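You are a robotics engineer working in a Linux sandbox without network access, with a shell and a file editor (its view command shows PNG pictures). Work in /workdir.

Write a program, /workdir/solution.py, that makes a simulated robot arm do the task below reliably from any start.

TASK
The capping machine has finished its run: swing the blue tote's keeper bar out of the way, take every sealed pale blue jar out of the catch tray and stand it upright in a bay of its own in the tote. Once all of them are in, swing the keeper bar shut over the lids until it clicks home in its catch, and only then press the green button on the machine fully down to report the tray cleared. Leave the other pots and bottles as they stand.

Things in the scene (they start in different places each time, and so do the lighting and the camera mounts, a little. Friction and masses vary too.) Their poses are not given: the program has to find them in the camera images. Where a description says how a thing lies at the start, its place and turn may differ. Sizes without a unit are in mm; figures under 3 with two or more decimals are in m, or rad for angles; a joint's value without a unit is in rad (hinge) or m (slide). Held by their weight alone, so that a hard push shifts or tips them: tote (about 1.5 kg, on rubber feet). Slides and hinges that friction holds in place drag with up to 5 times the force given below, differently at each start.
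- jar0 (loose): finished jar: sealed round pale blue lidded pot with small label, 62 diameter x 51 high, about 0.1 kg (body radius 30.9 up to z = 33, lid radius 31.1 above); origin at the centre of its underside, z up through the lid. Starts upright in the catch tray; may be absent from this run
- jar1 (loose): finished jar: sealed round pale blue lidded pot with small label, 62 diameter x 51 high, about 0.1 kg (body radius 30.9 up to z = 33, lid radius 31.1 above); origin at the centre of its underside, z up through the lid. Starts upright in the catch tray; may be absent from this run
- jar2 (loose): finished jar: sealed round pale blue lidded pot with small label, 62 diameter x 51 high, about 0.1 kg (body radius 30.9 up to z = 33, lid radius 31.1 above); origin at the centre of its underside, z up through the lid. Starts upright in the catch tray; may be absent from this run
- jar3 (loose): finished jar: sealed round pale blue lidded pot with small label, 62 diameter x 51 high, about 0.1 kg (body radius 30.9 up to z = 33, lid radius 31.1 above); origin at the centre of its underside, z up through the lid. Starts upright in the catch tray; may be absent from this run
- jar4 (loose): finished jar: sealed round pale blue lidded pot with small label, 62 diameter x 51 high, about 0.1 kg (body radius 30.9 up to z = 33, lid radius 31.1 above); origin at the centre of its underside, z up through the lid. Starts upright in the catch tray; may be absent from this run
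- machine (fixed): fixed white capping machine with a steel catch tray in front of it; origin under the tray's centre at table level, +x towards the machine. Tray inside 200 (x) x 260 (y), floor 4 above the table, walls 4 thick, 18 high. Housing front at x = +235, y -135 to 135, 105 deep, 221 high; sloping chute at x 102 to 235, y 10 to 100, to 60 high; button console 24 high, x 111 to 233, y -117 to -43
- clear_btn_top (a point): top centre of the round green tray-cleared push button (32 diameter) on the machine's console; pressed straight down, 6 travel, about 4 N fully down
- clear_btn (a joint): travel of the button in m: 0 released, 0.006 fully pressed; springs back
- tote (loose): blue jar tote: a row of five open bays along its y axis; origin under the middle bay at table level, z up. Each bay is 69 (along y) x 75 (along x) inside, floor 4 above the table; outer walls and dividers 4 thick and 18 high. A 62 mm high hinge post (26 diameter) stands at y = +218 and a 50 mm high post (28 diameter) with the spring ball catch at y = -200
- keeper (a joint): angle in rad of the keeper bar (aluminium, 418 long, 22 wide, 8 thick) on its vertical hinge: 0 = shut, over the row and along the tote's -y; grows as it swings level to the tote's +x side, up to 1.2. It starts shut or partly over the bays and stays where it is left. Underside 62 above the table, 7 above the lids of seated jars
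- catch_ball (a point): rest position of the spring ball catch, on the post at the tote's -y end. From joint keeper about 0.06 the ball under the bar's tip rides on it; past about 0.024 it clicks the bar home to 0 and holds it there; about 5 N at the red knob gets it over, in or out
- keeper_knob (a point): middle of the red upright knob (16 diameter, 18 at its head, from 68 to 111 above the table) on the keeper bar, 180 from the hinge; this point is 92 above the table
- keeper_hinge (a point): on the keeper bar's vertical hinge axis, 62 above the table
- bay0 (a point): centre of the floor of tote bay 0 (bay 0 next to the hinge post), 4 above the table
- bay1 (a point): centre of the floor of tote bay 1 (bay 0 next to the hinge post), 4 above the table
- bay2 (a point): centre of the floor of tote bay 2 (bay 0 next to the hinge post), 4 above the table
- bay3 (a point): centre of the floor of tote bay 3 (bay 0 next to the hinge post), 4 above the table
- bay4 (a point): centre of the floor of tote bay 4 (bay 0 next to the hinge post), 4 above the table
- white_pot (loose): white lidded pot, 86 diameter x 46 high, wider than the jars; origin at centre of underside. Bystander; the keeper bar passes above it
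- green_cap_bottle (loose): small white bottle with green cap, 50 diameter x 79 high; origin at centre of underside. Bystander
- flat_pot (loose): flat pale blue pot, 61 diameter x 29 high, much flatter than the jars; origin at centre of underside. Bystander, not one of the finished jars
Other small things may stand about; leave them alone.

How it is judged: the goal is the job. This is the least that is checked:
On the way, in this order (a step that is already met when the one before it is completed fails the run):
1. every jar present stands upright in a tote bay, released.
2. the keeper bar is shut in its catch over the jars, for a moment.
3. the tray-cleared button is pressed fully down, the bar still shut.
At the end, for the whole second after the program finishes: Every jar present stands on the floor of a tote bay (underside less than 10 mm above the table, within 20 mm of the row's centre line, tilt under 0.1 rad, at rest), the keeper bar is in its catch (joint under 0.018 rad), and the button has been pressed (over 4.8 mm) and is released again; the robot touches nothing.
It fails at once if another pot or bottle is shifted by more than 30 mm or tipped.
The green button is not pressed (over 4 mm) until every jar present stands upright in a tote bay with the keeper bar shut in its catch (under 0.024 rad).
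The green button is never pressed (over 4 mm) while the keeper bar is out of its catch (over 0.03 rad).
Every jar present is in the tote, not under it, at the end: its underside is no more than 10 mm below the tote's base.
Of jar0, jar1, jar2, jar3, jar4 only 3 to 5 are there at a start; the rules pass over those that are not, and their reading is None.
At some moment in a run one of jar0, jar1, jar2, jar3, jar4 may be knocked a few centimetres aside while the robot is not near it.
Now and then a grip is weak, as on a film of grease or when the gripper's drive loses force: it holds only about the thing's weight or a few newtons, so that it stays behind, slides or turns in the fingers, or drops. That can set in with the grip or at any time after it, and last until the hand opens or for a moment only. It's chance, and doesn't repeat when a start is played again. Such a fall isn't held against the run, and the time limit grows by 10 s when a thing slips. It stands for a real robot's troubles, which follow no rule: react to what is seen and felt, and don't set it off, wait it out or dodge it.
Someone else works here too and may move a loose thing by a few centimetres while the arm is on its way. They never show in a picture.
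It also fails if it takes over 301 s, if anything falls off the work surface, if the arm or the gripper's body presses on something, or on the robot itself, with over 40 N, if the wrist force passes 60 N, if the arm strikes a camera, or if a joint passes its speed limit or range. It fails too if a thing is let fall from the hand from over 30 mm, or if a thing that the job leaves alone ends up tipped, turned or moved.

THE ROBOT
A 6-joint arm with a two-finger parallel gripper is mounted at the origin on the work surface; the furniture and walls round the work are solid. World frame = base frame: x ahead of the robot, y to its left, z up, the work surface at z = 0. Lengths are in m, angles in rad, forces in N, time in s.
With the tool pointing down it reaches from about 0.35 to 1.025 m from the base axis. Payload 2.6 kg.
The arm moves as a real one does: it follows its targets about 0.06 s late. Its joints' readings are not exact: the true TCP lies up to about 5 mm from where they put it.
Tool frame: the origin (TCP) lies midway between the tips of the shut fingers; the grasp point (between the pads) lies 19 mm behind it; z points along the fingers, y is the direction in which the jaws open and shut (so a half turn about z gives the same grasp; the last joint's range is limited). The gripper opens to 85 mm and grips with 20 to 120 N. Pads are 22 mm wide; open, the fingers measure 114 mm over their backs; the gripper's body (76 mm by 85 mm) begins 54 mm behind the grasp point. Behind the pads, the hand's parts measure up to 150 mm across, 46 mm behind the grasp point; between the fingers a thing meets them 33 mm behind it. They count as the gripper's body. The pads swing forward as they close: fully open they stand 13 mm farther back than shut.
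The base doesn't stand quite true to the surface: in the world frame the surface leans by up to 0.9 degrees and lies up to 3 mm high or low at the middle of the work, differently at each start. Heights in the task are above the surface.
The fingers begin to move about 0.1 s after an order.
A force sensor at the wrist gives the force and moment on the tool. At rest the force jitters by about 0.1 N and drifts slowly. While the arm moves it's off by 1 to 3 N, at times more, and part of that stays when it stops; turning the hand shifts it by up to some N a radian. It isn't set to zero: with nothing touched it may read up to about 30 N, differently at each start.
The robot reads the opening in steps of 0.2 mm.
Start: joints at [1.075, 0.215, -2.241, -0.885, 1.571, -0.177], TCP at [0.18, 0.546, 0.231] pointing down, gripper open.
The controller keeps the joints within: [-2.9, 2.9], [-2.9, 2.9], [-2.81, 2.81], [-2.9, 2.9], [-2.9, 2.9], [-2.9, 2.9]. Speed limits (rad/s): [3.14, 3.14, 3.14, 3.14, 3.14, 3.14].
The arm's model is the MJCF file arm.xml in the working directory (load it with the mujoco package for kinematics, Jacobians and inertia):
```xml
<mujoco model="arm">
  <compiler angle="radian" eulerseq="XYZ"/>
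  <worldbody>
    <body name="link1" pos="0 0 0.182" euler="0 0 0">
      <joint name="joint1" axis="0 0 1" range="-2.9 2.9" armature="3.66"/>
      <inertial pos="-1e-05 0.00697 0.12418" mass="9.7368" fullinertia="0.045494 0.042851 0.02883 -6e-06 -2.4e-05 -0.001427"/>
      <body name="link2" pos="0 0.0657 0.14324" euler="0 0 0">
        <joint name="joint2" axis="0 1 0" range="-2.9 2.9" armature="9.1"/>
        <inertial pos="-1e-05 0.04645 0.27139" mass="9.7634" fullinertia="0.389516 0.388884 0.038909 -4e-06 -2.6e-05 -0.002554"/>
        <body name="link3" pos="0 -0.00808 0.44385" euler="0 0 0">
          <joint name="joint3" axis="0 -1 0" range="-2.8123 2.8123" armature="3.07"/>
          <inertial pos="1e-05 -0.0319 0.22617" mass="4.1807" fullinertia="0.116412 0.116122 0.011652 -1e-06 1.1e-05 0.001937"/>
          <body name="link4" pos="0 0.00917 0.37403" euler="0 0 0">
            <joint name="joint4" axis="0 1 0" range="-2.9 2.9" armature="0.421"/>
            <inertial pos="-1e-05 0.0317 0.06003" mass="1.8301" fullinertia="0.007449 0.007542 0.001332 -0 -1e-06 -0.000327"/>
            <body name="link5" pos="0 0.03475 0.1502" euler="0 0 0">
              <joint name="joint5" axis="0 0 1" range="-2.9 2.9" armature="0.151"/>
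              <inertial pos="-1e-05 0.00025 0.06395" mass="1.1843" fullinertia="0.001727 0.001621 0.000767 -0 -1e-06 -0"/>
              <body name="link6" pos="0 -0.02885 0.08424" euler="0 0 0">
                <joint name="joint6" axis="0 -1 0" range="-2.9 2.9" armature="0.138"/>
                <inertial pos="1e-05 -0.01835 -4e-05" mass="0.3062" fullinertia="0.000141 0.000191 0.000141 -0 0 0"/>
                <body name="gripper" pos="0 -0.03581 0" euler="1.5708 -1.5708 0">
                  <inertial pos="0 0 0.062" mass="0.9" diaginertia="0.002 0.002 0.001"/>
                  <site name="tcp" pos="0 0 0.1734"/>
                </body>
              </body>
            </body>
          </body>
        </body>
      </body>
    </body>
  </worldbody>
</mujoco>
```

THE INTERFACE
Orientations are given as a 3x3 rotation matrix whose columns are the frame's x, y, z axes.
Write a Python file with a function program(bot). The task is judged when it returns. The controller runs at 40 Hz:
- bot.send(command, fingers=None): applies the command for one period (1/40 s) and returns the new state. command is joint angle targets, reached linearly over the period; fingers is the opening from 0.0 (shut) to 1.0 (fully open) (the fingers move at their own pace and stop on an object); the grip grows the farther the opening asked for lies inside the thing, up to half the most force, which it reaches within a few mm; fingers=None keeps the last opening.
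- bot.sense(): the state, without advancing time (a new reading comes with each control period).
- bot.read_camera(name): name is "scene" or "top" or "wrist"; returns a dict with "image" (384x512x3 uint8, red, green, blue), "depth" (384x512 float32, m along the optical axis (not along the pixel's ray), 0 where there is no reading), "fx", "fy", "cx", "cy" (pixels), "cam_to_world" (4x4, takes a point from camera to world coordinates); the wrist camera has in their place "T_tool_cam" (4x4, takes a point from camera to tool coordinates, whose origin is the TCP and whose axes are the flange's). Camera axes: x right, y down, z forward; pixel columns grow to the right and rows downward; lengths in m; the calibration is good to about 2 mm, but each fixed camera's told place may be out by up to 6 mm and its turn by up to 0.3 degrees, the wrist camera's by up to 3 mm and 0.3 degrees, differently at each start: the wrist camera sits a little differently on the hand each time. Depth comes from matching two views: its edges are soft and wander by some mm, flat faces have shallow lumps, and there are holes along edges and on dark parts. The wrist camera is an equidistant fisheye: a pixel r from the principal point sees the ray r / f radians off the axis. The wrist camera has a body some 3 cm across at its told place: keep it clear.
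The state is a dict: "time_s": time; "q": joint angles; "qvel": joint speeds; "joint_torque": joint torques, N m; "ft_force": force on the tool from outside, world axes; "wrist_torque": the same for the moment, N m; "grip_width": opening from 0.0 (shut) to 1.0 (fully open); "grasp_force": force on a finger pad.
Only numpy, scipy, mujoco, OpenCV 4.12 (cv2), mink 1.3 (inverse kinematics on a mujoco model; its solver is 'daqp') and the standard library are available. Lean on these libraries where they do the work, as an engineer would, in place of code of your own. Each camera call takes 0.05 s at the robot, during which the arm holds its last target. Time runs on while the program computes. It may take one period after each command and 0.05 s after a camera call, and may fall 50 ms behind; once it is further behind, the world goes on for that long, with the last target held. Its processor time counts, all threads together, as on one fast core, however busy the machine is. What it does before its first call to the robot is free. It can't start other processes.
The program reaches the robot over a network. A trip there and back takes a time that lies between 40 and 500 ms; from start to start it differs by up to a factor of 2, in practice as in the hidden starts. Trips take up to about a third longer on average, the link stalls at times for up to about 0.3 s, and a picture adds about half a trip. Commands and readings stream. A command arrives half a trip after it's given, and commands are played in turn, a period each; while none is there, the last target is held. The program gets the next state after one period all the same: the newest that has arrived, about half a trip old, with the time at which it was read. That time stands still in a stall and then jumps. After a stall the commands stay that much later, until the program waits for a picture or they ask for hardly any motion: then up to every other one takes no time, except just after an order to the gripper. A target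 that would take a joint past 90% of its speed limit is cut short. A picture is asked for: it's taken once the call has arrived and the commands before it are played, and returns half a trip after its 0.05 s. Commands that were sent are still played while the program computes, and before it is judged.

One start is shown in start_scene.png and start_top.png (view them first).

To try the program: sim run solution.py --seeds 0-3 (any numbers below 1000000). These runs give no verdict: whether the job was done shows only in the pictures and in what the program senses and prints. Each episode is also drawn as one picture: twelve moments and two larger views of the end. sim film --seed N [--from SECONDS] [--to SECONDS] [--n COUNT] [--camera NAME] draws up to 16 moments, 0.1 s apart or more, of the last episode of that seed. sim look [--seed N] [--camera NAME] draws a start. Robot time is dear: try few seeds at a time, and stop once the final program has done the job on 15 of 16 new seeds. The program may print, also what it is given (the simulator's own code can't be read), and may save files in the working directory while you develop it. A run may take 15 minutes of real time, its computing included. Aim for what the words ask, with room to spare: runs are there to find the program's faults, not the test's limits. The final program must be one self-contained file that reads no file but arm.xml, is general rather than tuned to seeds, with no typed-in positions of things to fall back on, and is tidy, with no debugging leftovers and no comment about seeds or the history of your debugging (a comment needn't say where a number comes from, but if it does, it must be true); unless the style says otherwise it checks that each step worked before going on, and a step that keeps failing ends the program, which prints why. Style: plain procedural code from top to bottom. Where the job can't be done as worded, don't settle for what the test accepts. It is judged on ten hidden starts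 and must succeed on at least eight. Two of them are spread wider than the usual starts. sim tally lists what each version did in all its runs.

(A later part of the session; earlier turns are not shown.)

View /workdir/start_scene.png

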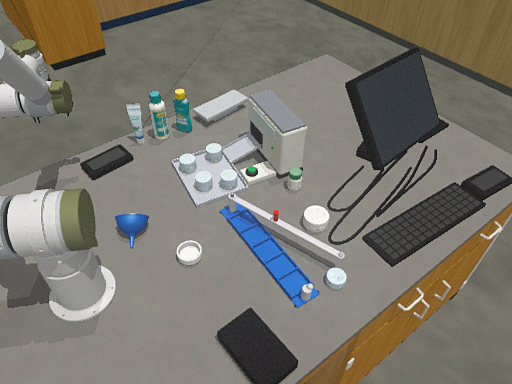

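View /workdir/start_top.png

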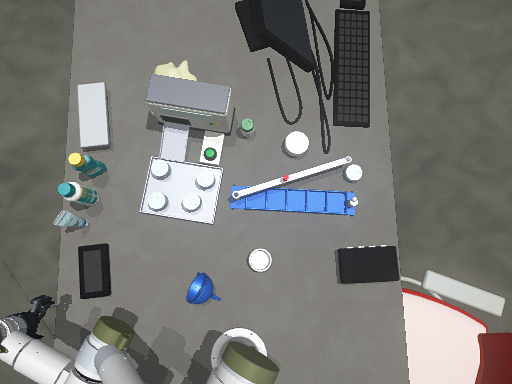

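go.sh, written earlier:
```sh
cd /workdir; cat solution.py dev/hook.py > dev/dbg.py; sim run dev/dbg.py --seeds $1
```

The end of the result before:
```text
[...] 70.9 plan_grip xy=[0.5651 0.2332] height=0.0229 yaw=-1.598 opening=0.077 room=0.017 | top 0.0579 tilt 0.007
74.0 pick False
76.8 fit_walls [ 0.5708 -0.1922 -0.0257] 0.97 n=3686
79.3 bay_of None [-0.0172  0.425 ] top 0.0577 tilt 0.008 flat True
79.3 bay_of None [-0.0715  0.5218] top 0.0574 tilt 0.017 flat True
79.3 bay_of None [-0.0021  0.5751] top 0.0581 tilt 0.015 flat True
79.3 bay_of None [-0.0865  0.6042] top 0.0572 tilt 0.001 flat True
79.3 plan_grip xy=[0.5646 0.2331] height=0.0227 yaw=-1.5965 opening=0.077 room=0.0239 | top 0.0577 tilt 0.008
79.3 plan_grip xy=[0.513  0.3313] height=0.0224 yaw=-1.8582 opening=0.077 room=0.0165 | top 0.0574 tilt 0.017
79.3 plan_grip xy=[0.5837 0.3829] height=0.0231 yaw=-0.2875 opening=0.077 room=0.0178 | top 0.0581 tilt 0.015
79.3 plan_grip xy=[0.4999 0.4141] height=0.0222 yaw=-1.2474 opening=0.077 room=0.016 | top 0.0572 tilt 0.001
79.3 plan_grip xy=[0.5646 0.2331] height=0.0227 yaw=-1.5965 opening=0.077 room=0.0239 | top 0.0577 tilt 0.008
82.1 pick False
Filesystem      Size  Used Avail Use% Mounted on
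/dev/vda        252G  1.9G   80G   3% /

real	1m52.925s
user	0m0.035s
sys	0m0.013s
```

```bash
cd /workdir; cat > dev/show.py <<'E'
import sys,pickle;sys.path.insert(0,'.')
from solution import *
D=pickle.load(open('dev/r_%s.pkl'%sys.argv[1],'rb'));I=[]
for t in map(float,sys.argv[2:]):
    tt,p,T,h=min(D['views'][2:],key=lambda v:abs(v[0]-t));v=make_view(p,T,True)
    H=height_map(v.points[v.smooth&(v.height<.115)]);c=((h[:2]-MAP_ORIGIN)/CELL).astype(int)
    im=cv2.applyColorMap(np.clip((H+.02)/.14*255,0,255).astype('u1'),cv2.COLORMAP_TURBO);im[H==-1]=0
    v.hand=h
    for j in find_jars(v,D['machine']):
        print(tt,j);k=((j.xy-MAP_ORIGIN)/CELL).round().astype(int);cv2.circle(im,(int(k[1]),int(k[0])),2,(255,255,255),-1)
    im=np.pad(im,((96,96),(96,96),(0,0)))[c[0]:c[0]+192,c[1]:c[1]+192][::-1,::-1]
    I.append(np.hstack([p['image'][...,::-1],cv2.resize(im,(384,384),interpolation=0)]))
if len(I)%2: I.append(I[0]*0)
cv2.imwrite('dev/m.png',np.vstack([np.hstack(I[i:i+2]) for i in range(0,len(I),2)]))
E
python dev/show.py 365819 25.1 27.9 51.2 22
```

View /workdir/dev/m.png

```text
25.075 namespace(xy=array([0.58374213, 0.38238381]), top=np.float64(0.05805489878779688), slope=array([0.01300679, 0.00958751]), tilt=np.float64(0.01615708668101374), flat=np.True_)
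25.075 namespace(xy=array([0.56482789, 0.23278932]), top=np.float64(0.057758373227503275), slope=array([ 0.00571692, -0.00441145]), tilt=np.float64(0.0072209594299530834), flat=np.True_)
25.075 namespace(xy=array([0.49986446, 0.41398193]), top=np.float64(0.05729055604587814), slope=array([0.00421274, 0.00940426]), tilt=np.float64(0.010304358719188177), flat=np.True_)
51.225 namespace(xy=array([0.46761863, 0.28356623]), top=np.float64(0.056395176296399376), slope=array([ 0.00558949, -0.00173595]), tilt=np.float64(0.005852792735462276), flat=np.True_)
51.225 namespace(xy=array([0.58534862, 0.38157798]), top=np.float64(0.057390574443726736), slope=array([ 0.01109561, -0.0065516 ]), tilt=np.float64(0.012884786127744956), flat=np.True_)
51.225 namespace(xy=array([0.50095729, 0.41342857]), top=np.float64(0.05678312620350796), slope=array([-0.00191465,  0.00261863]), tilt=np.float64(0.003243919635275637), flat=np.True_)
51.225 namespace(xy=array([0.56591789, 0.23227566]), top=np.float64(0.05731294471520077), slope=array([0.01434365, 0.00171872]), tilt=np.float64(0.01444524699018707), flat=np.True_)
```

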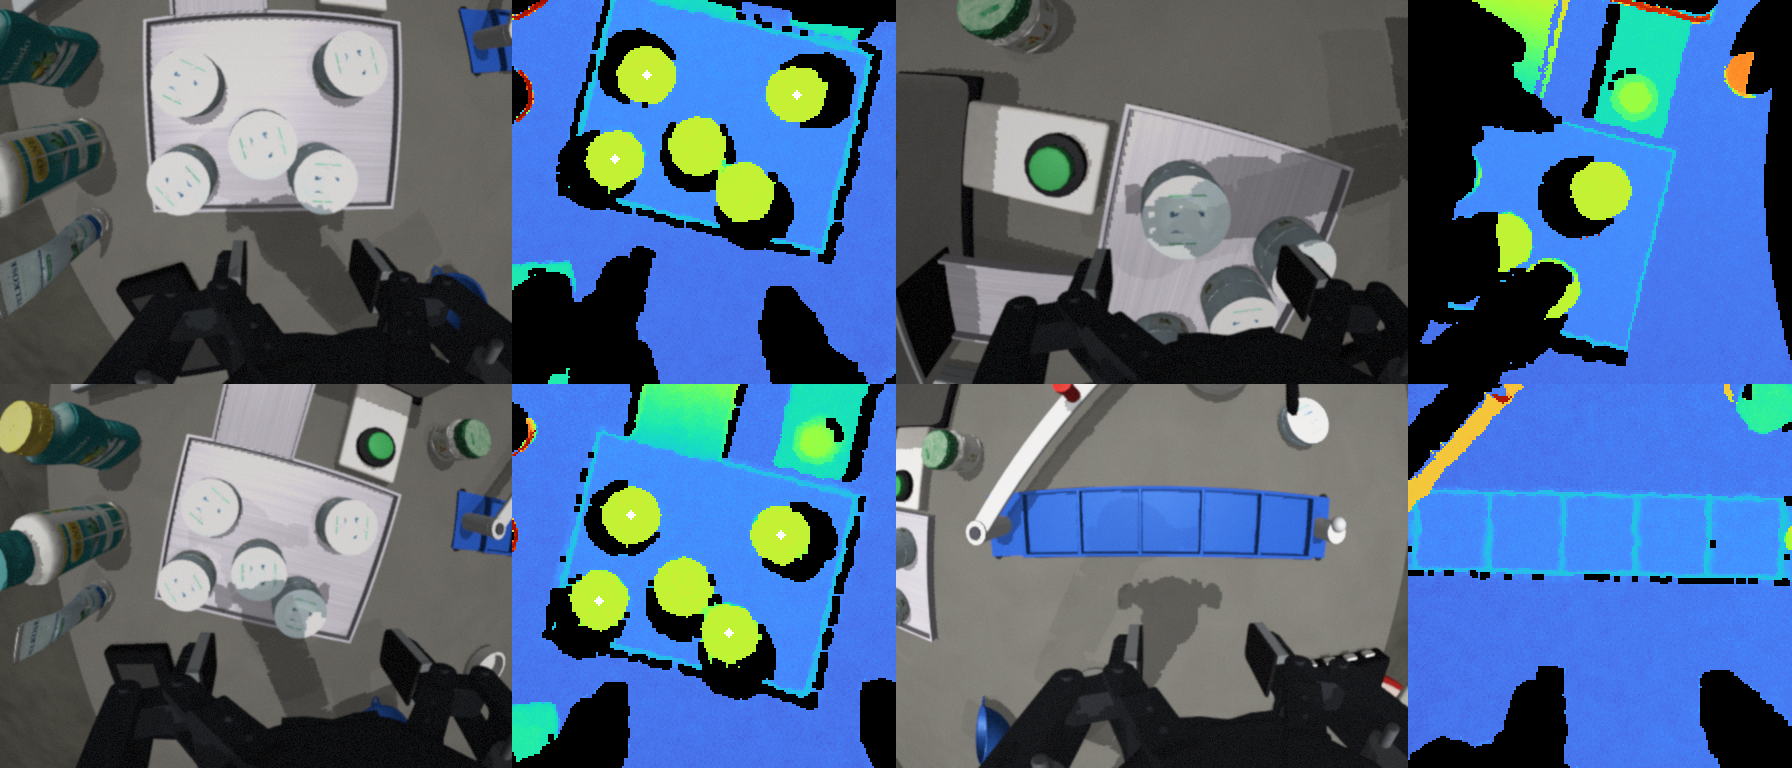

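```bash
cd /workdir; cat > dev/ed.py <<'E'
def edit(*pairs):
    s=open('/workdir/solution.py').read()
    for a,b in pairs:
        assert s.count(a)==1,(s.count(a),a)
        s=s.replace(a,b)
    open('/workdir/solution.py','w').write(s)
E
PYTHONPATH=dev python - <<'E'
from ed import edit
edit(('''        pale = view.pale[(distance(view.xy, xy) < 0.025) & (view.height > 0.038)].mean() > 0.7
        if pale and size''','''        on_top = (distance(view.xy, xy) < 0.025) & (abs(view.height - plane[2]) < 0.02)
        if view.pale[on_top].sum() > 0.7 * on_top.sum() and size'''),
('''    seconds = max(length / speed, 2.2 * np.sqrt(length), abs(goal[3] - start[3]) / 1.0)
''','''    swing = np.arctan2(goal[1], goal[0]) - np.arctan2(start[1], start[0])
    seconds = max(length / speed, 2.2 * np.sqrt(length),
                  abs(goal[3] - start[3] - swing) / WRIST_TURN_RATE)
'''),
("TRAVEL_HEIGHT = 0.14\n","WRIST_TURN_RATE = 1.1\nTRAVEL_HEIGHT = 0.14\n"),
('''    """The filled bays and the jars still to be stowed; looks about if any are missing."""''',
'''    """The filled bays, the loose jars and whether the tray is bare; looks about for lost jars."""'''),
('''            view = survey_tray(rig)
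        elif len''','''            view = survey_tray(rig)
            inside = np.all(np.abs(to_local(rig.machine, view.xy)) < [0.08, 0.11], axis=1)
            raised = view.smooth & (view.height > 0.035) & (view.height < 0.12)
            tray_bare = np.sum(inside & raised) < 200
        elif len'''),
('''    return set(bays) - {None}, [jar for jar, bay in zip(jars, bays) if bay is None]
''','''    loose = [jar for jar, bay in zip(jars, bays) if bay is None]
    return set(bays) - {None}, loose, tray_bare
'''),
("filled, loose = take","filled, loose, tray_bare = take"),
("len(filled) + len(loose)), len(BAYS))","len(filled) + max(len(loose), not tray_bare)), len(BAYS))"))
E
rm dev/r_*; time sh dev/go.sh 6; grep -v -e plan_grip -e 'bay_of None' dev/r_*.txt
```

```text
seed 6: stopped at 32.36 s: the program stopped with an error, or used up its computing time (32.36 s, 0.88 s of it while the program computed)
  peaks (forces smoothed over 0.04 s; joint_speed as a share of its limit): {'wrist_N': 8.22, 'joint_speed': 0.67}; upsets: ['jar0 knocked at 19.8 s']
  printed:
    Traceback (most recent call last):
    numpy._core._exceptions._UFuncOutputCastingError: Cannot cast ufunc 'multiply' output from dtype('float64') to dtype('bool') with casting rule 'same_kind'
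    
    During handling of the above exception, another exception occurred:
    
    Traceback (most recent call last):
      File "/workdir/dev/dbg.py", line 870, in program
        try: _prog(bot)
             ~~~~~^^^^^
      File "/workdir/dev/dbg.py", line 827, in program
        stow_all_jars(rig)
        ~~~~~~~~~~~~~^^^^^
      File "/workdir/dev/dbg.py", line 774, in stow_all_jars
        stow(rig, bay)
        ~~~~^^^^^^^^^^
      File "/workdir/dev/dbg.py", line 723, in stow
        held, _ = check_hand(rig)
                  ~~~~~~~~~~^^^^^
      File "/workdir/dev/dbg.py", line 644, in check_hand
        return jar_in_hand(view, view.hand) or unseen, view
               ~~~~~~~~~~~^^^^^^^^^^^^^^^^^
      File "/workdir/dev/dbg.py", line 841, in g
        r=f(*a,**k); m=show(r,*a)
                       ~~~~^^^^^^
      File "/workdir/dev/dbg.py", line 850, in <lambda>
        _w('jar_in_hand',lambda r,*a:str(_ns(r)))
                                         ~~~^^^
      File "/workdir/dev/dbg.py", line 847, in _ns
        def _ns(n): return n and ' '.join('%s=%s'%(k,np.round(v,4)) for k,v in vars(n).items())
                                 ~~~~~~~~^^^^^^^^^^^^^^^^^^^^^^^^^^^^^^^^^^^^^^^^^^^^^^^^^^^^^^
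      File "/workdir/dev/dbg.py", line 847, in <genexpr>
        def _ns(n): return n and ' '.join('%s=%s'%(k,np.round(v,4)) for k,v in vars(n).items())
                                                     ~~~~~~~~^^^^^
    numpy._core._exceptions._UFuncOutputCastingError: Cannot cast ufunc 'multiply' output from dtype('float64') to dtype('bool') with casting rule 'same_kind'
    keeper open at 0.85 rad
    25 s: 0 of 5 jars in the tote
    log 365819
seed 6 drawn, picture: /workdir/pics/film_7_6.png
1 run
0.0 find_button None
0.0 find_button [0.654  0.196  0.0436]
0.0 find_button [0.654  0.196  0.0436]
5.9 fit_walls [ 0.5735 -0.192  -0.0277] 0.95 n=4221
9.2 fit_walls [ 0.5689 -0.1908 -0.0268] 0.97 n=4517
9.2 calibrate_wrist_camera [ 0.0006 -0.0023] [-0.008   0.0029  1.      0.0112]
12.1 fit_walls [ 0.5709 -0.1919 -0.0253] 0.93 n=3240
12.1 keeper_angle 0.2067
12.1 free_swing 0.8700
15.0 fit_walls [ 0.5719 -0.1913 -0.024 ] 0.94 n=4337
15.0 keeper_angle 0.2022
22.1 fit_walls [ 0.5708 -0.1918 -0.0249] 0.97 n=3821
22.1 keeper_angle 0.8490
22.1 free_swing 0.8700
22.6 fit_walls [ 0.5708 -0.192  -0.0248] 0.97 n=3773
30.8 pick True

real	0m43.759s
user	0m0.037s
sys	0m0.007s
```

```bash
cd /workdir; sed -i 's/np.round(v,4))/np.round(np.asarray(v,float),4))/' dev/hook.py; rm dev/r_*; time sh dev/go.sh 6; grep -v -e plan_grip -e 'bay_of None' dev/r_*.txt
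```

```text
seed 6: stopped at 197.31 s: the program stopped with an error, or used up its computing time (197.31 s, 5.29 s of it while the program computed)
  peaks (forces smoothed over 0.04 s; joint_speed as a share of its limit): {'wrist_N': 15.73, 'joint_speed': 0.67}; upsets: ['jar0 knocked at 19.8 s']
  printed:
    Traceback (most recent call last):
      File "/workdir/dev/dbg.py", line 871, in program
        finally: save()
                 ~~~~^^
      File "/workdir/dev/dbg.py", line 869, in save
        _p.dump(_D,open('/workdir/dev/r_%d.pkl'%k,'wb'));open('/workdir/dev/r_%d.txt'%k,'w').write('\n'.join(_D['ev'])+'\n');print('log',k)
        ~~~~~~~^^^^^^^^^^^^^^^^^^^^^^^^^^^^^^^^^^^^^^^^^
    OSError: [Errno 27] File too large
    keeper open at 0.85 rad
    25 s: 0 of 5 jars in the tote
    47 s: 1 of 5 jars in the tote
    69 s: 2 of 5 jars in the tote
    91 s: 3 of 5 jars in the tote
    115 s: 4 of 5 jars in the tote
    the jar has shifted in the fingers: setting it down
    131 s: 4 of 5 jars in the tote
    155 s: 5 of 5 jars in the tote
    stopped: the keeper bar will not click into its catch
seed 6 drawn, picture: /workdir/pics/film_8_6.png
1 run

real	4m39.428s
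user	0m0.046s
sys	0m0.008s
grep: dev/r_*.txt: No such file or directory
```

```bash
cd /workdir; ls -la dev/r_*; python - <<'E'
s=open('dev/hook.py').read()
s=s.replace("        _p.dump(_D,","        V=_D.pop('views')\n        for i in range(0,len(V),20): _p.dump(V[i:i+20],open('/workdir/dev/r_%d_v%03d.pkl'%(k,i),'wb'))\n        _p.dump(_D,")
open('dev/hook.py','w').write(s)
s=open('dev/show.py').read()
s=s.replace(";I=[]",";I=[]\nimport glob;D['views']=sum([pickle.load(open(f,'rb')) for f in sorted(glob.glob('dev/r_%s_v*'%sys.argv[1]))],[])")
open('dev/show.py','w').write(s)
E
sim film --seed 6 --from 160 --to 178 --n 12 --camera wrist
```

View /workdir/pics/film_8_6.png

```text
-rw-r--r-- 1 agent agent 67108864 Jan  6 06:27 dev/r_365819.pkl
picture: /workdir/pics/part_0_6.png
```

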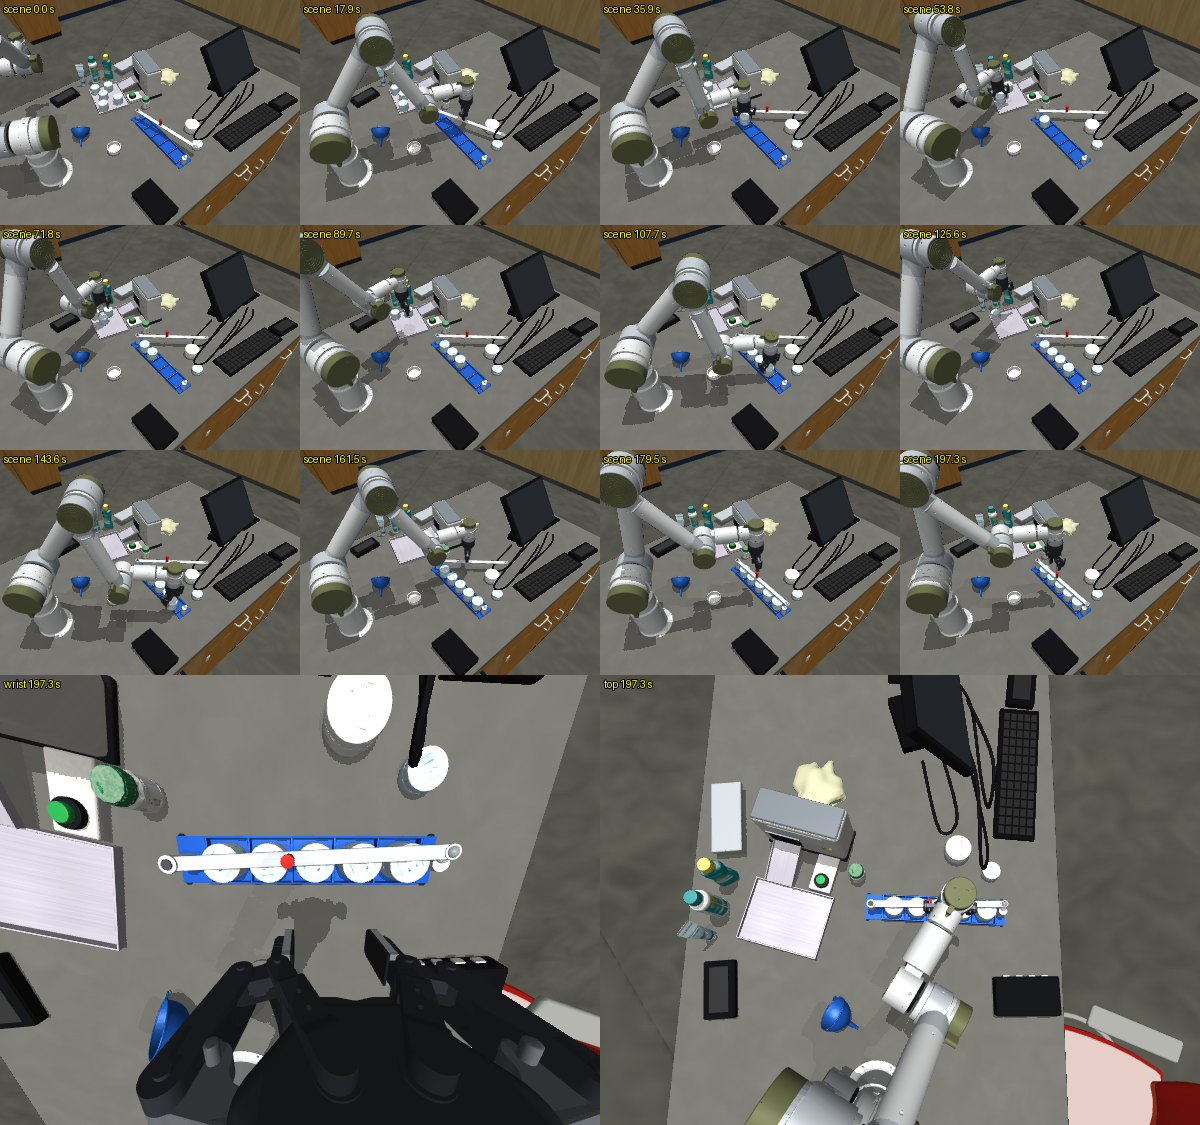

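View /workdir/pics/part_0_6.png

```bash
cd /workdir; tail -8 dev/hook.py; head -4 dev/show.py; sim tally
```

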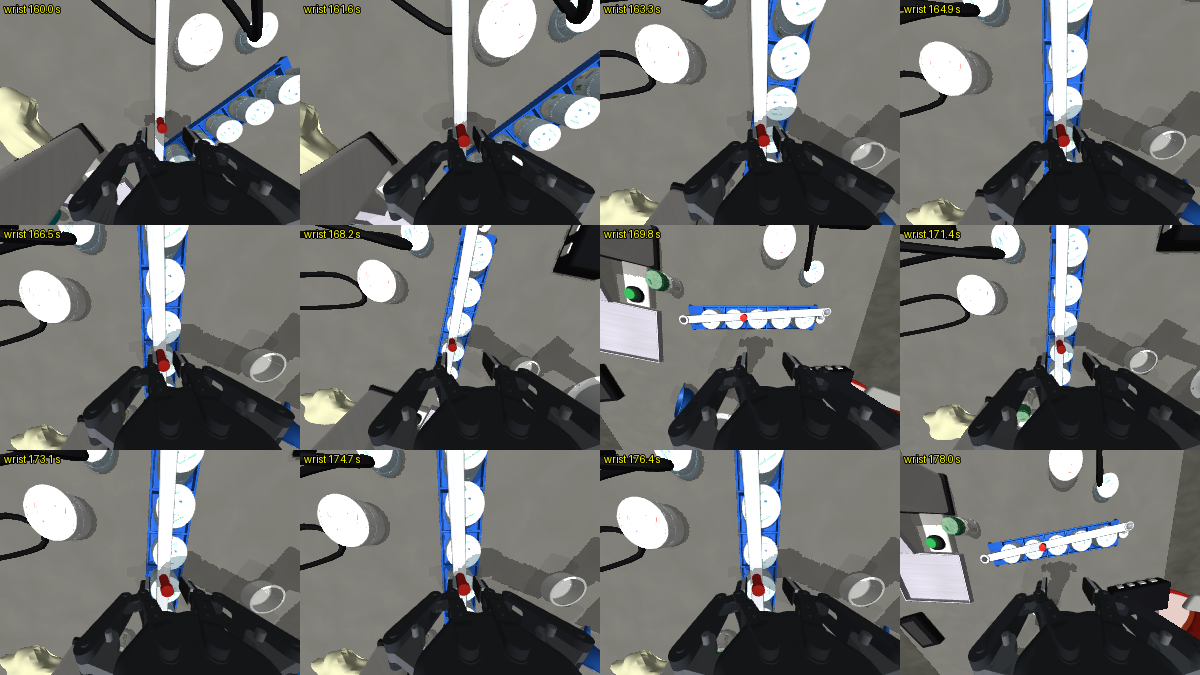

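```text
    c=command
    def save():
        k=int(abs(_D['views'][0][2][0,3])*1e6);_D['table']=_R[0] and _R[0].table;_D['machine']=_R[0] and _R[0].machine;_D['heights']=_R[0] and _R[0].heights
        V=_D.pop('views')
        for i in range(0,len(V),20): _p.dump(V[i:i+20],open('/workdir/dev/r_%d_v%03d.pkl'%(k,i),'wb'))
        _p.dump(_D,open('/workdir/dev/r_%d.pkl'%k,'wb'));open('/workdir/dev/r_%d.txt'%k,'w').write('\n'.join(_D['ev'])+'\n');print('log',k)
    try: _prog(bot)
    finally: save()
import sys,pickle;sys.path.insert(0,'.')
from solution import *
D=pickle.load(open('dev/r_%s.pkl'%sys.argv[1],'rb'));I=[]
import glob;D['views']=sum([pickle.load(open(f,'rb')) for f in sorted(glob.glob('dev/r_%s_v*'%sys.argv[1]))],[])
version 1, dev/grab.py: 3 runs, on seeds 0-2; peak wrist force 1 N, highest fall 0 mm, largest shift of a thing to be left alone 0 mm
version 2, dev/base.py: 2 runs, on seeds 6-7; peak wrist force 62 N, highest fall 0 mm, largest shift of a thing to be left alone 0 mm
version 3, dev/dbg.py: 1 runs, on seeds 6; peak wrist force 8 N, highest fall 0 mm, largest shift of a thing to be left alone 0 mm
version 4, dev/dbg.py: 1 runs, on seeds 6; peak wrist force 8 N, highest fall 0 mm, largest shift of a thing to be left alone 0 mm
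version 5, dev/dbg.py: 1 runs, on seeds 6; peak wrist force 16 N, highest fall 0 mm, largest shift of a thing to be left alone 0 mm
The program as it stands hasn't run.
```

```bash
cd /workdir; cat > dev/x.py <<'E'

np.set_printoptions(precision=3,suppress=True,linewidth=200)
def open_keeper(rig):
  for op,lo in ((0.026,-0.07),(0.0,-0.02)):
    a=keeper_angle(survey_tote(rig),rig.tote);tote=rig.tote;print('start',a,tote)
    g=hand_at_knob(tote,a,.082);rig.opening=.055;travel(rig,g[:2],g[2],g[3]);settle(rig);u=feel(rig);set_opening(rig,op,.8)
    for b in [a,.1,.07]+list(np.arange(.05,lo-.001,-.01))+[0,.02,.04,.06,.08,.1,.15,.3]:
        follow(rig,lambda s:hand_at_knob(tote,a+s*(b-a),.082),abs(b-a)/.2+.15,30);a=b
        v=look(rig);t=fit_tote(v,tote);f=rig.state['ft_force']-u;fl=f[:2]@turn(rig.hand[3])
        try:k=keeper_angle(v,t)
        except Exception:k=np.nan
        print('%.3f bar %.3f'%(b,k),fl,'%.1f w %.1f g %.0f'%(f[2],rig.state['grip_width']*85,rig.state['grasp_force']),t-tote,(v.hand-rig.hand)[:3]*1e3)
    set_opening(rig,.055)
  raise RuntimeError('end')
E
cat solution.py dev/x.py > dev/probe.py; sim run dev/probe.py --seeds 6
```

```text
seed 6: ran (85.18 s, 4.17 s of it while the program computed)
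  peaks (forces smoothed over 0.04 s; joint_speed as a share of its limit): {'wrist_N': 14.88, 'joint_speed': 0.67}; upsets: ['jar0 knocked at 19.8 s']
  printed:
    start 0.20513971113224058 [ 0.571 -0.192 -0.026]
    0.205 bar 0.203 [ 0.066 -0.193] 0.0 w 26.0 g 0 [0.001 0.001 0.001] [0.098 0.083 0.058]
    0.100 bar 0.127 [-0.35   0.323] 0.1 w 26.0 g 0 [0.001 0.001 0.004] [0.283 0.001 0.135]
    0.070 bar 0.096 [-0.066 -0.428] -0.1 w 26.0 g 0 [0.001 0.001 0.001] [-0.459  0.147 -0.17 ]
    0.050 bar 0.079 [ 0.189 -0.322] -0.1 w 26.0 g 0 [0.    0.001 0.   ] [0.163 0.097 0.058]
    0.040 bar 0.068 [ 0.07  -0.069] 0.1 w 26.0 g 0 [0.    0.001 0.001] [-0.119  0.105 -0.015]
    0.030 bar 0.058 [-0.586  0.047] 0.3 w 26.0 g 0 [0.    0.001 0.001] [0.007 0.065 0.006]
    0.020 bar 0.054 [0.015 4.36 ] -2.5 w 26.0 g 2 [0.    0.001 0.001] [0.408 0.135 0.181]
    0.010 bar 0.054 [-0.995  6.05 ] -1.0 w 26.0 g 3 [0.    0.001 0.001] [0.854 0.231 0.792]
    -0.000 bar 0.051 [-1.848  6.888] 0.4 w 26.0 g 4 [-0.     0.001  0.001] [1.453 0.301 1.326]
    -0.010 bar 0.050 [-2.275  7.693] 1.5 w 26.0 g 4 [-0.     0.001  0.001] [2.025 0.348 1.845]
    -0.020 bar 0.048 [-2.912  8.504] 2.7 w 26.0 g 5 [-0.001  0.001  0.   ] [2.557 0.381 2.348]
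    -0.030 bar 0.044 [-3.656  8.791] 3.8 w 26.0 g 5 [-0.001  0.001  0.   ] [3.075 0.392 2.823]
    -0.040 bar 0.038 [-4.204  9.175] 4.8 w 26.0 g 5 [-0.001  0.001 -0.002] [3.474 0.379 3.202]
    -0.050 bar 0.004 [-1.294  5.312] -1.2 w 26.0 g 3 [-0.     0.001  0.   ] [ 1.426 -0.057  1.648]
    -0.060 bar 0.002 [-2.024  7.03 ] 1.8 w 26.0 g 4 [-0.001  0.001 -0.   ] [ 2.082 -0.075  2.043]
    -0.070 bar 0.002 [-2.532  8.045] 2.9 w 26.0 g 4 [-0.001  0.001  0.   ] [ 2.643 -0.108  2.564]
    0.000 bar 0.002 [ 0.319 -0.667] -0.1 w 26.0 g 0 [0.    0.002 0.   ] [-0.274 -0.43   0.044]
    0.020 bar -0.008 [ 0.21  -0.685] -0.5 w 26.0 g 0 [0.    0.002 0.001] [ 0.292 -0.051  0.04 ]
    0.040 bar -0.009 [-2.007 -9.334] 6.4 w 26.0 g 4 [0.    0.001 0.001] [-1.194  0.237 -0.513]
    0.060 bar 0.019 [ 0.055 -1.525] -0.4 w 26.0 g 0 [0.    0.001 0.001] [-0.367  0.142 -0.345]
    0.080 bar 0.048 [ 0.182 -0.597] 0.0 w 26.0 g 0 [0.    0.002 0.   ] [ 0.245  0.109 -0.034]
    0.100 bar 0.061 [-0.391 -0.986] -0.5 w 26.0 g 0 [0.001 0.001 0.   ] [-0.279  0.229 -0.226]
    0.150 bar 0.114 [ 0.02  -0.379] 0.2 w 26.0 g 0 [0.001 0.001 0.002] [0.551 0.047 0.145]
    0.300 bar 0.260 [ 0.184 -0.304] -0.4 w 26.0 g 0 [ 0.001  0.001 -0.   ] [ 0.054  0.114 -0.085]
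    start 0.26835615777033717 [ 0.571 -0.192 -0.025]
    0.268 bar 0.268 [-0.08   0.046] 1.7 w 14.0 g 59 [ 0.001  0.001 -0.   ] [ 0.332 -0.038  0.362]
    0.100 bar 0.099 [ 8.116 -0.224] 0.9 w 14.0 g 59 [0.    0.002 0.004] [0.274 0.704 0.413]
    0.070 bar 0.070 [ 8.519 -0.45 ] 1.4 w 14.0 g 59 [0.    0.002 0.   ] [0.149 0.704 0.409]
    0.050 bar 0.054 [7.105 1.694] 0.3 w 14.0 g 59 [0.    0.002 0.001] [0.573 1.09  0.443]
    0.040 bar 0.051 [4.402 4.253] -0.8 w 14.0 g 58 [-0.001  0.003  0.002] [1.005 2.087 0.465]
    0.030 bar 0.052 [3.1   5.661] -1.6 w 14.0 g 59 [-0.002  0.004  0.001] [1.255 2.7   0.483]
    0.020 bar 0.047 [2.194 5.946] -1.6 w 14.0 g 59 [-0.003  0.004  0.001] [1.427 3.113 0.511]
    0.010 bar 0.049 [1.763 6.214] -1.5 w 14.0 g 59 [-0.005  0.005  0.001] [1.526 3.358 0.538]
    -0.000 bar 0.045 [1.393 6.025] -1.5 w 14.0 g 59 [-0.006  0.005  0.   ] [1.609 3.557 0.546]
    -0.010 bar 0.045 [1.222 5.6  ] -1.4 w 14.0 g 59 [-0.008  0.005 -0.001] [1.622 3.646 0.54 ]
    -0.020 bar 0.044 [0.834 5.619] -1.1 w 14.0 g 59 [-0.009  0.005 -0.003] [1.574 3.687 0.508]
    0.000 bar 0.046 [-4.382 -2.942] -1.8 w 14.0 g 59 [-0.009  0.005 -0.003] [-0.759  3.742  0.484]
    0.020 bar 0.066 [-5.641 -2.981] 1.4 w 14.0 g 60 [-0.007  0.003 -0.015] [0.723 1.34  0.386]
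    0.040 bar 0.078 [-5.15 -2.13] -1.6 w 14.0 g 59 [-0.007  0.001 -0.016] [ 0.557 -0.426  0.443]
    0.060 bar 0.093 [-5.105 -1.651] -1.9 w 14.0 g 59 [-0.006 -0.001 -0.017] [ 0.166 -1.988  0.451]
    0.080 bar 0.107 [ 5.907 -1.813] -2.2 w 14.0 g 59 [-0.006 -0.    -0.016] [ 0.094 -1.86   0.478]
    0.100 bar 0.128 [ 6.716 -1.174] -1.2 w 14.0 g 59 [-0.006 -0.    -0.016] [-0.331 -1.851  0.464]
    0.150 bar 0.183 [ 6.475 -1.542] -0.7 w 14.0 g 59 [-0.006 -0.001 -0.019] [-0.215 -1.775  0.456]
    0.300 bar 0.332 [ 5.642 -0.898] -0.1 w 14.0 g 60 [-0.006 -0.001 -0.021] [-0.19  -1.588  0.422]
    stopped: end
seed 6 drawn, picture: /workdir/pics/film_9_6.png
1 run
```

```bash
cd /workdir; PYTHONPATH=dev python - <<'E'
from ed import edit
s=open('solution.py').read()
a=s.index('def hand_at_knob');b=s.index('def free_swing')
edit((s[a:b],'''def hand_at_knob(tote, angle, arm=KNOB_ARM, height=KNOB_GRIP_HEIGHT):
    """Hand pose round the knob, with the jaws across the bar."""
    along = tote[2] - np.pi / 2 + angle
    return np.r_[to_table(tote, HINGE) + arm * heading(along), height, along]


def reach_for_knob(rig, angle):
    """Lower the open jaws round the knob. Gives the keeper's angle, or None if it is not there."""
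    hand = hand_at_knob(rig.tote, angle)
    rig.opening = KNOB_OPENING
    travel(rig, hand[:2], TRAVEL_HEIGHT, hand[3])
    knob = find_knob(look(rig), rig.tote)
    if knob is None or distance(knob, hand[:2]) > 0.007:
        return None
    arm = to_local(rig.tote, knob) - HINGE
    angle = np.arctan2(arm[0], -arm[1])
    hand = hand_at_knob(rig.tote, angle)
    under_bar = np.abs(to_local(hand[[0, 1, 3]], MAP_XY) - [0.05, 0]) < [0.21, 0.025]
    rig.heights[under_bar.all(axis=-1)] = 0
    return angle if move(rig, hand[:2], hand[2], hand[3], speed=0.06, force_limit=10) else None


def lead_knob(rig, start, goal):
    """Lead the knob round between loose jaws, which cannot wrench the tote about."""
    play = 0.004
    end = goal + np.sign(goal - start) * play / KNOB_ARM
    set_opening(rig, 2 * (KNOB_RADIUS + play))
    return all(follow(rig, lambda s: hand_at_knob(rig.tote, a + s * (b - a)),
                      0.3 + abs(b - a) / 0.33, force_limit=10)
               for a, b in ((start, end), (end, goal)))


def cross_catch(rig, angle, direction):
    """Force the bar over the ball: -1 into the catch, +1 out of it.

    That takes about the force that would slide or rock the tote, so the hand grips the knob and
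    bears down on it, and yields along the bar, while the camera watches the angle.
    """
    settle(rig)
    unloaded = feel(rig)
    set_opening(rig, 0.0, 0.7)
    arm, height = KNOB_ARM, KNOB_GRIP_HEIGHT
    for step in range(32):
        view = look(rig)
        tote = fit_tote(view, rig.tote)
        seen = keeper_angle(view, rig.tote if tote is None else tote)
        force = rig.state["ft_force"] - unloaded
        outward, sideways = force[:2] @ turn(rig.hand[3])
        across = seen < KEEPER_HOME if direction < 0 else seen > CLEAR_OF_CATCH
        if across or abs(sideways) > 22 or not -0.06 < angle < 0.16:
            break
        arm += np.clip(outward / 15000, -0.0005, 0.0005)
        height -= np.clip((BEAR_DOWN - force[2]) / 15000, -0.001, 0.001)
        height = max(height, KNOB_GRIP_HEIGHT - 0.014)
        if force[2] > 0.6 * BEAR_DOWN or step > 7:
            angle += direction * 0.009
        hand = hand_at_knob(rig.tote, angle, arm, height)
        move(rig, hand[:2], hand[2], hand[3])
    set_opening(rig, KNOB_OPENING)
    hand = hand_at_knob(rig.tote, seen)
    move(rig, hand[:2], hand[2], hand[3])
    return seen


'''),
('''        swing_keeper(rig, angle, goal)
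    raise RuntimeError("the keeper bar will not open")''','''        angle = reach_for_knob(rig, angle)
        if angle is not None and angle < CLEAR_OF_CATCH:
            angle = cross_catch(rig, angle, +1)
        if angle is not None and angle >= CLEAR_OF_CATCH:
            lead_knob(rig, angle, goal)
        set_opening(rig, KNOB_OPENING)
    raise RuntimeError("the keeper bar will not open")'''),
('''    for goal in (0.006, 0.0, -0.006, -0.012):
        swing_keeper(rig, angle, goal)
''','''    for _ in range(4):
        angle = reach_for_knob(rig, angle)
        if angle is not None and (angle < CLEAR_OF_CATCH or lead_knob(rig, angle, CLEAR_OF_CATCH)):
            cross_catch(rig, min(angle, CLEAR_OF_CATCH), -1)
        set_opening(rig, KNOB_OPENING)
'''),
("KEEPER_OPEN = 0.87\n","KNOB_OPENING = 0.055\nKNOB_GRIP_HEIGHT = 0.087\nBEAR_DOWN = 18.0                        # N on the knob while the bar crosses the catch\nKEEPER_OPEN = 0.87\nCLEAR_OF_CATCH = 0.065\n"))
E
cat >> dev/hook.py <<'E'
_w('keeper_angle',lambda r,*a:'   hand %s F %s'%(_R[0].hand,_R[0].state['ft_force']))
E
rm dev/r_*; time sh dev/go.sh 6; grep -v -e plan_grip -e 'bay_of None' dev/r_*.txt
```

```text
seed 6: ran (202.92 s, 6.28 s of it while the program computed)
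  peaks (forces smoothed over 0.04 s; joint_speed as a share of its limit): {'wrist_N': 31.28, 'joint_speed': 0.68}; upsets: ['jar0 knocked at 19.8 s']
  printed:
    keeper open at 0.85 rad
    25 s: 0 of 5 jars in the tote
    47 s: 1 of 5 jars in the tote
    69 s: 2 of 5 jars in the tote
    91 s: 3 of 5 jars in the tote
    the jar has slipped out of the hand
    106 s: 3 of 5 jars in the tote
    129 s: 4 of 5 jars in the tote
    153 s: 5 of 5 jars in the tote
    keeper shut at 0.001 rad
    button pressed to its stop, 8.3 mm down
    tray cleared and reported
    log 365819
seed 6 drawn, picture: /workdir/pics/film_10_6.png
1 run
0.0 find_button None
0.0 find_button [0.654  0.196  0.0436]
0.0 find_button [0.654  0.196  0.0436]
6.0 fit_walls [ 0.5734 -0.1921 -0.0273] 0.95 n=4160
9.3 fit_walls [ 0.5689 -0.1909 -0.0263] 0.97 n=4440
9.3 calibrate_wrist_camera [ 0.0006 -0.0022] [-0.0081  0.0028  1.      0.0112]
12.2 fit_walls [ 0.571  -0.1919 -0.0264] 0.93 n=3273
12.2 keeper_angle 0.2072
12.2 keeper_angle    hand [ 0.5315 -0.1889  0.22   -0.0253] F [-2.8649  8.7873  1.553 ]
12.2 free_swing 0.8700
22.3 fit_walls [ 0.5706 -0.1919 -0.0254] 0.97 n=3864
22.3 keeper_angle 0.8479
22.3 keeper_angle    hand [ 0.531  -0.1909  0.22   -0.0264] F [-3.1624  9.0519  1.4263]
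22.3 free_swing 0.8700
22.9 fit_walls [ 0.5706 -0.1919 -0.025 ] 0.98 n=3785
30.6 pick True
31.4 jar_in_hand ahead=-0.0029 tilt=0.001 depth=0.0175 secure=1.0
31.4 plan_carry [0.5644 0.23  ] [0.5  0.02] [ 0.5293 -0.0448] 0.048 0.029
35.1 jar_in_hand ahead=-0.0029 tilt=0.0019 depth=0.0176 secure=1.0
35.1 fit_walls [ 0.5708 -0.189  -0.027 ] 0.95 n=9183
38.8 feel_down False hand [ 0.573  -0.0454  0.0316 -2.2067] above lowest -0.0010 F [0.5425 0.3407 1.1637]
40.0 feel_down True hand [ 0.573  -0.0454  0.0226 -2.2067] above lowest 0.0050 F [-0.3525  0.3323  2.8536]
44.1 fit_walls [ 0.5709 -0.192  -0.0237] 0.96 n=3582
46.7 bay_of 0 [-0.0002 -0.002 ] top 0.0563 tilt 0.005 flat True
52.7 pick True
53.4 jar_in_hand ahead=-0.0018 tilt=0.0006 depth=0.0175 secure=1.0
53.4 plan_carry [0.4651 0.2832] [ 0.484 -0.108] [ 0.5276 -0.1179] 0.068 0.047
58.1 jar_in_hand ahead=-0.0018 tilt=0.0003 depth=0.0174 secure=1.0
58.1 fit_walls [ 0.5705 -0.1904 -0.0244] 0.98 n=5786
61.6 feel_down False hand [ 0.5722 -0.1193  0.0314 -1.5945] above lowest -0.0010 F [0.324  0.5681 0.7671]
62.9 feel_down True hand [ 0.5722 -0.1193  0.0224 -1.5945] above lowest 0.0050 F [-0.7907  0.8785  4.603 ]
66.2 fit_walls [ 0.5709 -0.1919 -0.0256] 0.93 n=3554
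68.9 bay_of 1 [ 0.0007 -0.0021] top 0.0570 tilt 0.017 flat True
68.9 bay_of 0 [-0.0006 -0.0021] top 0.0565 tilt 0.009 flat True
74.7 pick True
76.2 jar_in_hand ahead=-0.0029 tilt=0.0008 depth=0.0174 secure=1.0
76.2 plan_carry [0.5121 0.3299] [ 0.468 -0.156] [ 0.5259 -0.1907] 0.048 0.048
80.5 jar_in_hand ahead=-0.0019 tilt=0.0187 depth=0.0204 secure=1.0
80.5 fit_walls [ 0.5697 -0.1906 -0.0219] 0.98 n=5899
84.1 feel_down False hand [ 0.5696 -0.1925  0.0344 -1.5964] above lowest -0.0010 F [ 0.4907 -0.3125  1.2788]
85.4 feel_down True hand [ 0.5696 -0.1925  0.0254 -1.5964] above lowest 0.0050 F [-0.6052 -0.7086  2.6899]
88.7 fit_walls [ 0.5707 -0.1922 -0.0243] 0.91 n=3473
91.3 bay_of 1 [ 0.0004 -0.0017] top 0.0568 tilt 0.011 flat True
91.3 bay_of 0 [-0.0001 -0.0015] top 0.0563 tilt 0.006 flat True
91.3 bay_of 2 [ 0.0001 -0.001 ] top 0.0573 tilt 0.011 flat True
97.3 pick True
103.3 fit_walls [ 0.5708 -0.192  -0.0254] 0.92 n=3261
106.1 bay_of 1 [ 0.0008 -0.0014] top 0.0567 tilt 0.013 flat True
106.1 bay_of 0 [-0.0003 -0.0016] top 0.0562 tilt 0.005 flat True
106.1 bay_of 2 [ 0.0002 -0.0008] top 0.0572 tilt 0.011 flat True
112.1 pick True
112.9 jar_in_hand ahead=-0.0029 tilt=0.0 depth=0.0175 secure=1.0
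112.9 plan_carry [0.585  0.3809] [ 0.452 -0.124] [ 0.524  -0.2639] 0.029 0.049
118.2 jar_in_hand ahead=-0.0027 tilt=0.0044 depth=0.0176 secure=1.0
118.2 fit_walls [ 0.5692 -0.191  -0.0233] 0.96 n=5351
121.6 feel_down False hand [ 0.5674 -0.2668  0.0316 -1.5962] above lowest -0.0010 F [0.6422 0.4434 0.7421]
122.9 feel_down True hand [ 0.5674 -0.2668  0.0226 -1.5962] above lowest 0.0050 F [-0.2332  0.4031  4.2733]
126.3 fit_walls [ 0.5706 -0.1921 -0.0241] 0.88 n=3307
128.9 bay_of 0 [ 0.0001 -0.0014] top 0.0563 tilt 0.004 flat True
128.9 bay_of 3 [ 0.0002 -0.0002] top 0.0577 tilt 0.006 flat True
128.9 bay_of 1 [ 0.0006 -0.0012] top 0.0568 tilt 0.013 flat True
128.9 bay_of 2 [ 0.0002 -0.0003] top 0.0573 tilt 0.002 flat True
134.2 pick True
135.8 jar_in_hand ahead=-0.0018 tilt=0.0004 depth=0.0176 secure=1.0
135.8 plan_carry [0.4992 0.4148] [ 0.468 -0.316] [ 0.5221 -0.337 ] 0.029 0.048
141.8 jar_in_hand ahead=-0.0018 tilt=0.0003 depth=0.0176 secure=1.0
141.8 fit_walls [ 0.5681 -0.1916 -0.0224] 0.91 n=2273
145.1 feel_down False hand [ 0.5648 -0.3394  0.0316 -1.5949] above lowest -0.0010 F [-0.0166 -0.1254  0.522 ]
146.6 feel_down True hand [ 0.5648 -0.3394  0.0226 -1.5949] above lowest 0.0050 F [-1.5881  2.2513  9.1888]
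150.6 fit_walls [ 0.5707 -0.192  -0.0268] 0.86 n=2912
153.2 bay_of 3 [-0.0001 -0.0003] top 0.0577 tilt 0.010 flat True
153.2 bay_of 1 [ 0.0003 -0.0016] top 0.0567 tilt 0.008 flat True
153.2 bay_of 0 [-0.0004 -0.0015] top 0.0563 tilt 0.002 flat True
153.2 bay_of 4 [ 0.0005 -0.0002] top 0.0580 tilt 0.002 flat True
153.2 bay_of 2 [ 0.0001 -0.0002] top 0.0573 tilt 0.003 flat True
155.7 fit_walls [ 0.5709 -0.1924 -0.0269] 0.86 n=2852
155.7 keeper_angle 0.8449
155.7 keeper_angle    hand [ 0.5308 -0.191   0.22   -0.0268] F [-2.8955  8.7834  1.3456]
164.0 fit_walls [ 0.5709 -0.191  -0.0267] 0.91 n=3433
164.0 keeper_angle 0.0667
164.0 keeper_angle    hand [ 0.5836 -0.1544  0.087  -1.5327] F [-5.2845  7.2414  3.0289]
165.4 fit_walls [ 0.5709 -0.1909 -0.0262] 0.91 n=3477
165.4 keeper_angle 0.0697
165.4 keeper_angle    hand [ 0.5836 -0.1543  0.086  -1.5327] F [-5.5873  8.8197 11.8139]
166.9 fit_walls [ 0.5709 -0.1911 -0.0263] 0.90 n=3483
166.9 keeper_angle 0.0750
166.9 keeper_angle    hand [ 0.5836 -0.1542  0.0855 -1.5327] F [-5.1897  7.8745 15.0779]
168.4 fit_walls [ 0.5709 -0.1908 -0.0271] 0.91 n=3452
168.4 keeper_angle 0.0737
168.4 keeper_angle    hand [ 0.582  -0.1542  0.0852 -1.5417] F [-5.9321  8.3932 11.3755]
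169.9 fit_walls [ 0.5709 -0.1908 -0.0266] 0.91 n=3478
169.9 keeper_angle 0.0767
169.9 keeper_angle    hand [ 0.582  -0.1541  0.0847 -1.5417] F [-5.9907  9.2214 12.8685]
171.4 fit_walls [ 0.5709 -0.1909 -0.0249] 0.91 n=3455
171.4 keeper_angle 0.0723
171.4 keeper_angle    hand [ 0.5803 -0.154   0.0843 -1.5507] F [-6.1291  7.4836 12.8192]
172.9 fit_walls [ 0.5708 -0.1909 -0.0261] 0.91 n=3532
172.9 keeper_angle 0.0657
172.9 keeper_angle    hand [ 0.5787 -0.154   0.0839 -1.5597] F [-6.1079  5.1899 14.0998]
174.4 fit_walls [ 0.5708 -0.1906 -0.0254] 0.92 n=3565
174.4 keeper_angle 0.0619
174.4 keeper_angle    hand [ 0.5771 -0.1541  0.0835 -1.5687] F [-6.0867  3.6762 15.8888]
175.9 fit_walls [ 0.5708 -0.1906 -0.0264] 0.91 n=3574
175.9 keeper_angle 0.0570
175.9 keeper_angle    hand [ 0.5755 -0.1543  0.0833 -1.5777] F [-2.8739  3.4104 15.3828]
177.4 fit_walls [ 0.5706 -0.1909 -0.0245] 0.91 n=3652
177.4 keeper_angle 0.0523
177.4 keeper_angle    hand [ 0.5739 -0.1545  0.083  -1.5867] F [ 0.5911  4.184  15.2607]
178.9 fit_walls [ 0.5707 -0.1908 -0.0251] 0.92 n=3673
178.9 keeper_angle 0.0467
178.9 keeper_angle    hand [ 0.5723 -0.1546  0.0828 -1.5957] F [ 1.2209  4.6229 17.0284]
180.4 fit_walls [ 0.5707 -0.1907 -0.0274] 0.91 n=3898
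180.4 keeper_angle 0.0422
180.4 keeper_angle    hand [ 0.5706 -0.1547  0.0826 -1.6047] F [ 1.1043  5.5624 20.0067]
181.9 fit_walls [ 0.5707 -0.1908 -0.0265] 0.92 n=3866
181.9 keeper_angle 0.0352
181.9 keeper_angle    hand [ 0.569  -0.1547  0.0827 -1.6137] F [-2.6837  6.9518 26.9492]
183.4 fit_walls [ 0.5706 -0.1908 -0.0278] 0.92 n=3901
183.4 keeper_angle 0.0214
183.4 keeper_angle    hand [ 0.5674 -0.1546  0.0832 -1.6227] F [-7.0958  7.1333 31.9775]
184.8 fit_walls [ 0.5708 -0.1908 -0.0257] 0.92 n=3965
184.8 keeper_angle 0.0043
184.8 keeper_angle    hand [ 0.5658 -0.1545  0.084  -1.6317] F [-11.414    6.9526  31.9175]
188.6 fit_walls [ 0.5706 -0.1925 -0.0248] 0.86 n=2696
188.6 keeper_angle 0.0013
188.6 keeper_angle    hand [ 0.5309 -0.1913  0.22   -0.0269] F [-2.9028  8.9766  0.8852]
191.4 find_button [0.658  0.197  0.0461]
200.1 feel_down True hand [ 0.658   0.197   0.0378 -1.832 ] above lowest 0.0057 F [-4.3117 -0.5439 10.8503]

real	4m42.962s
user	0m0.029s
sys	0m0.012s
```

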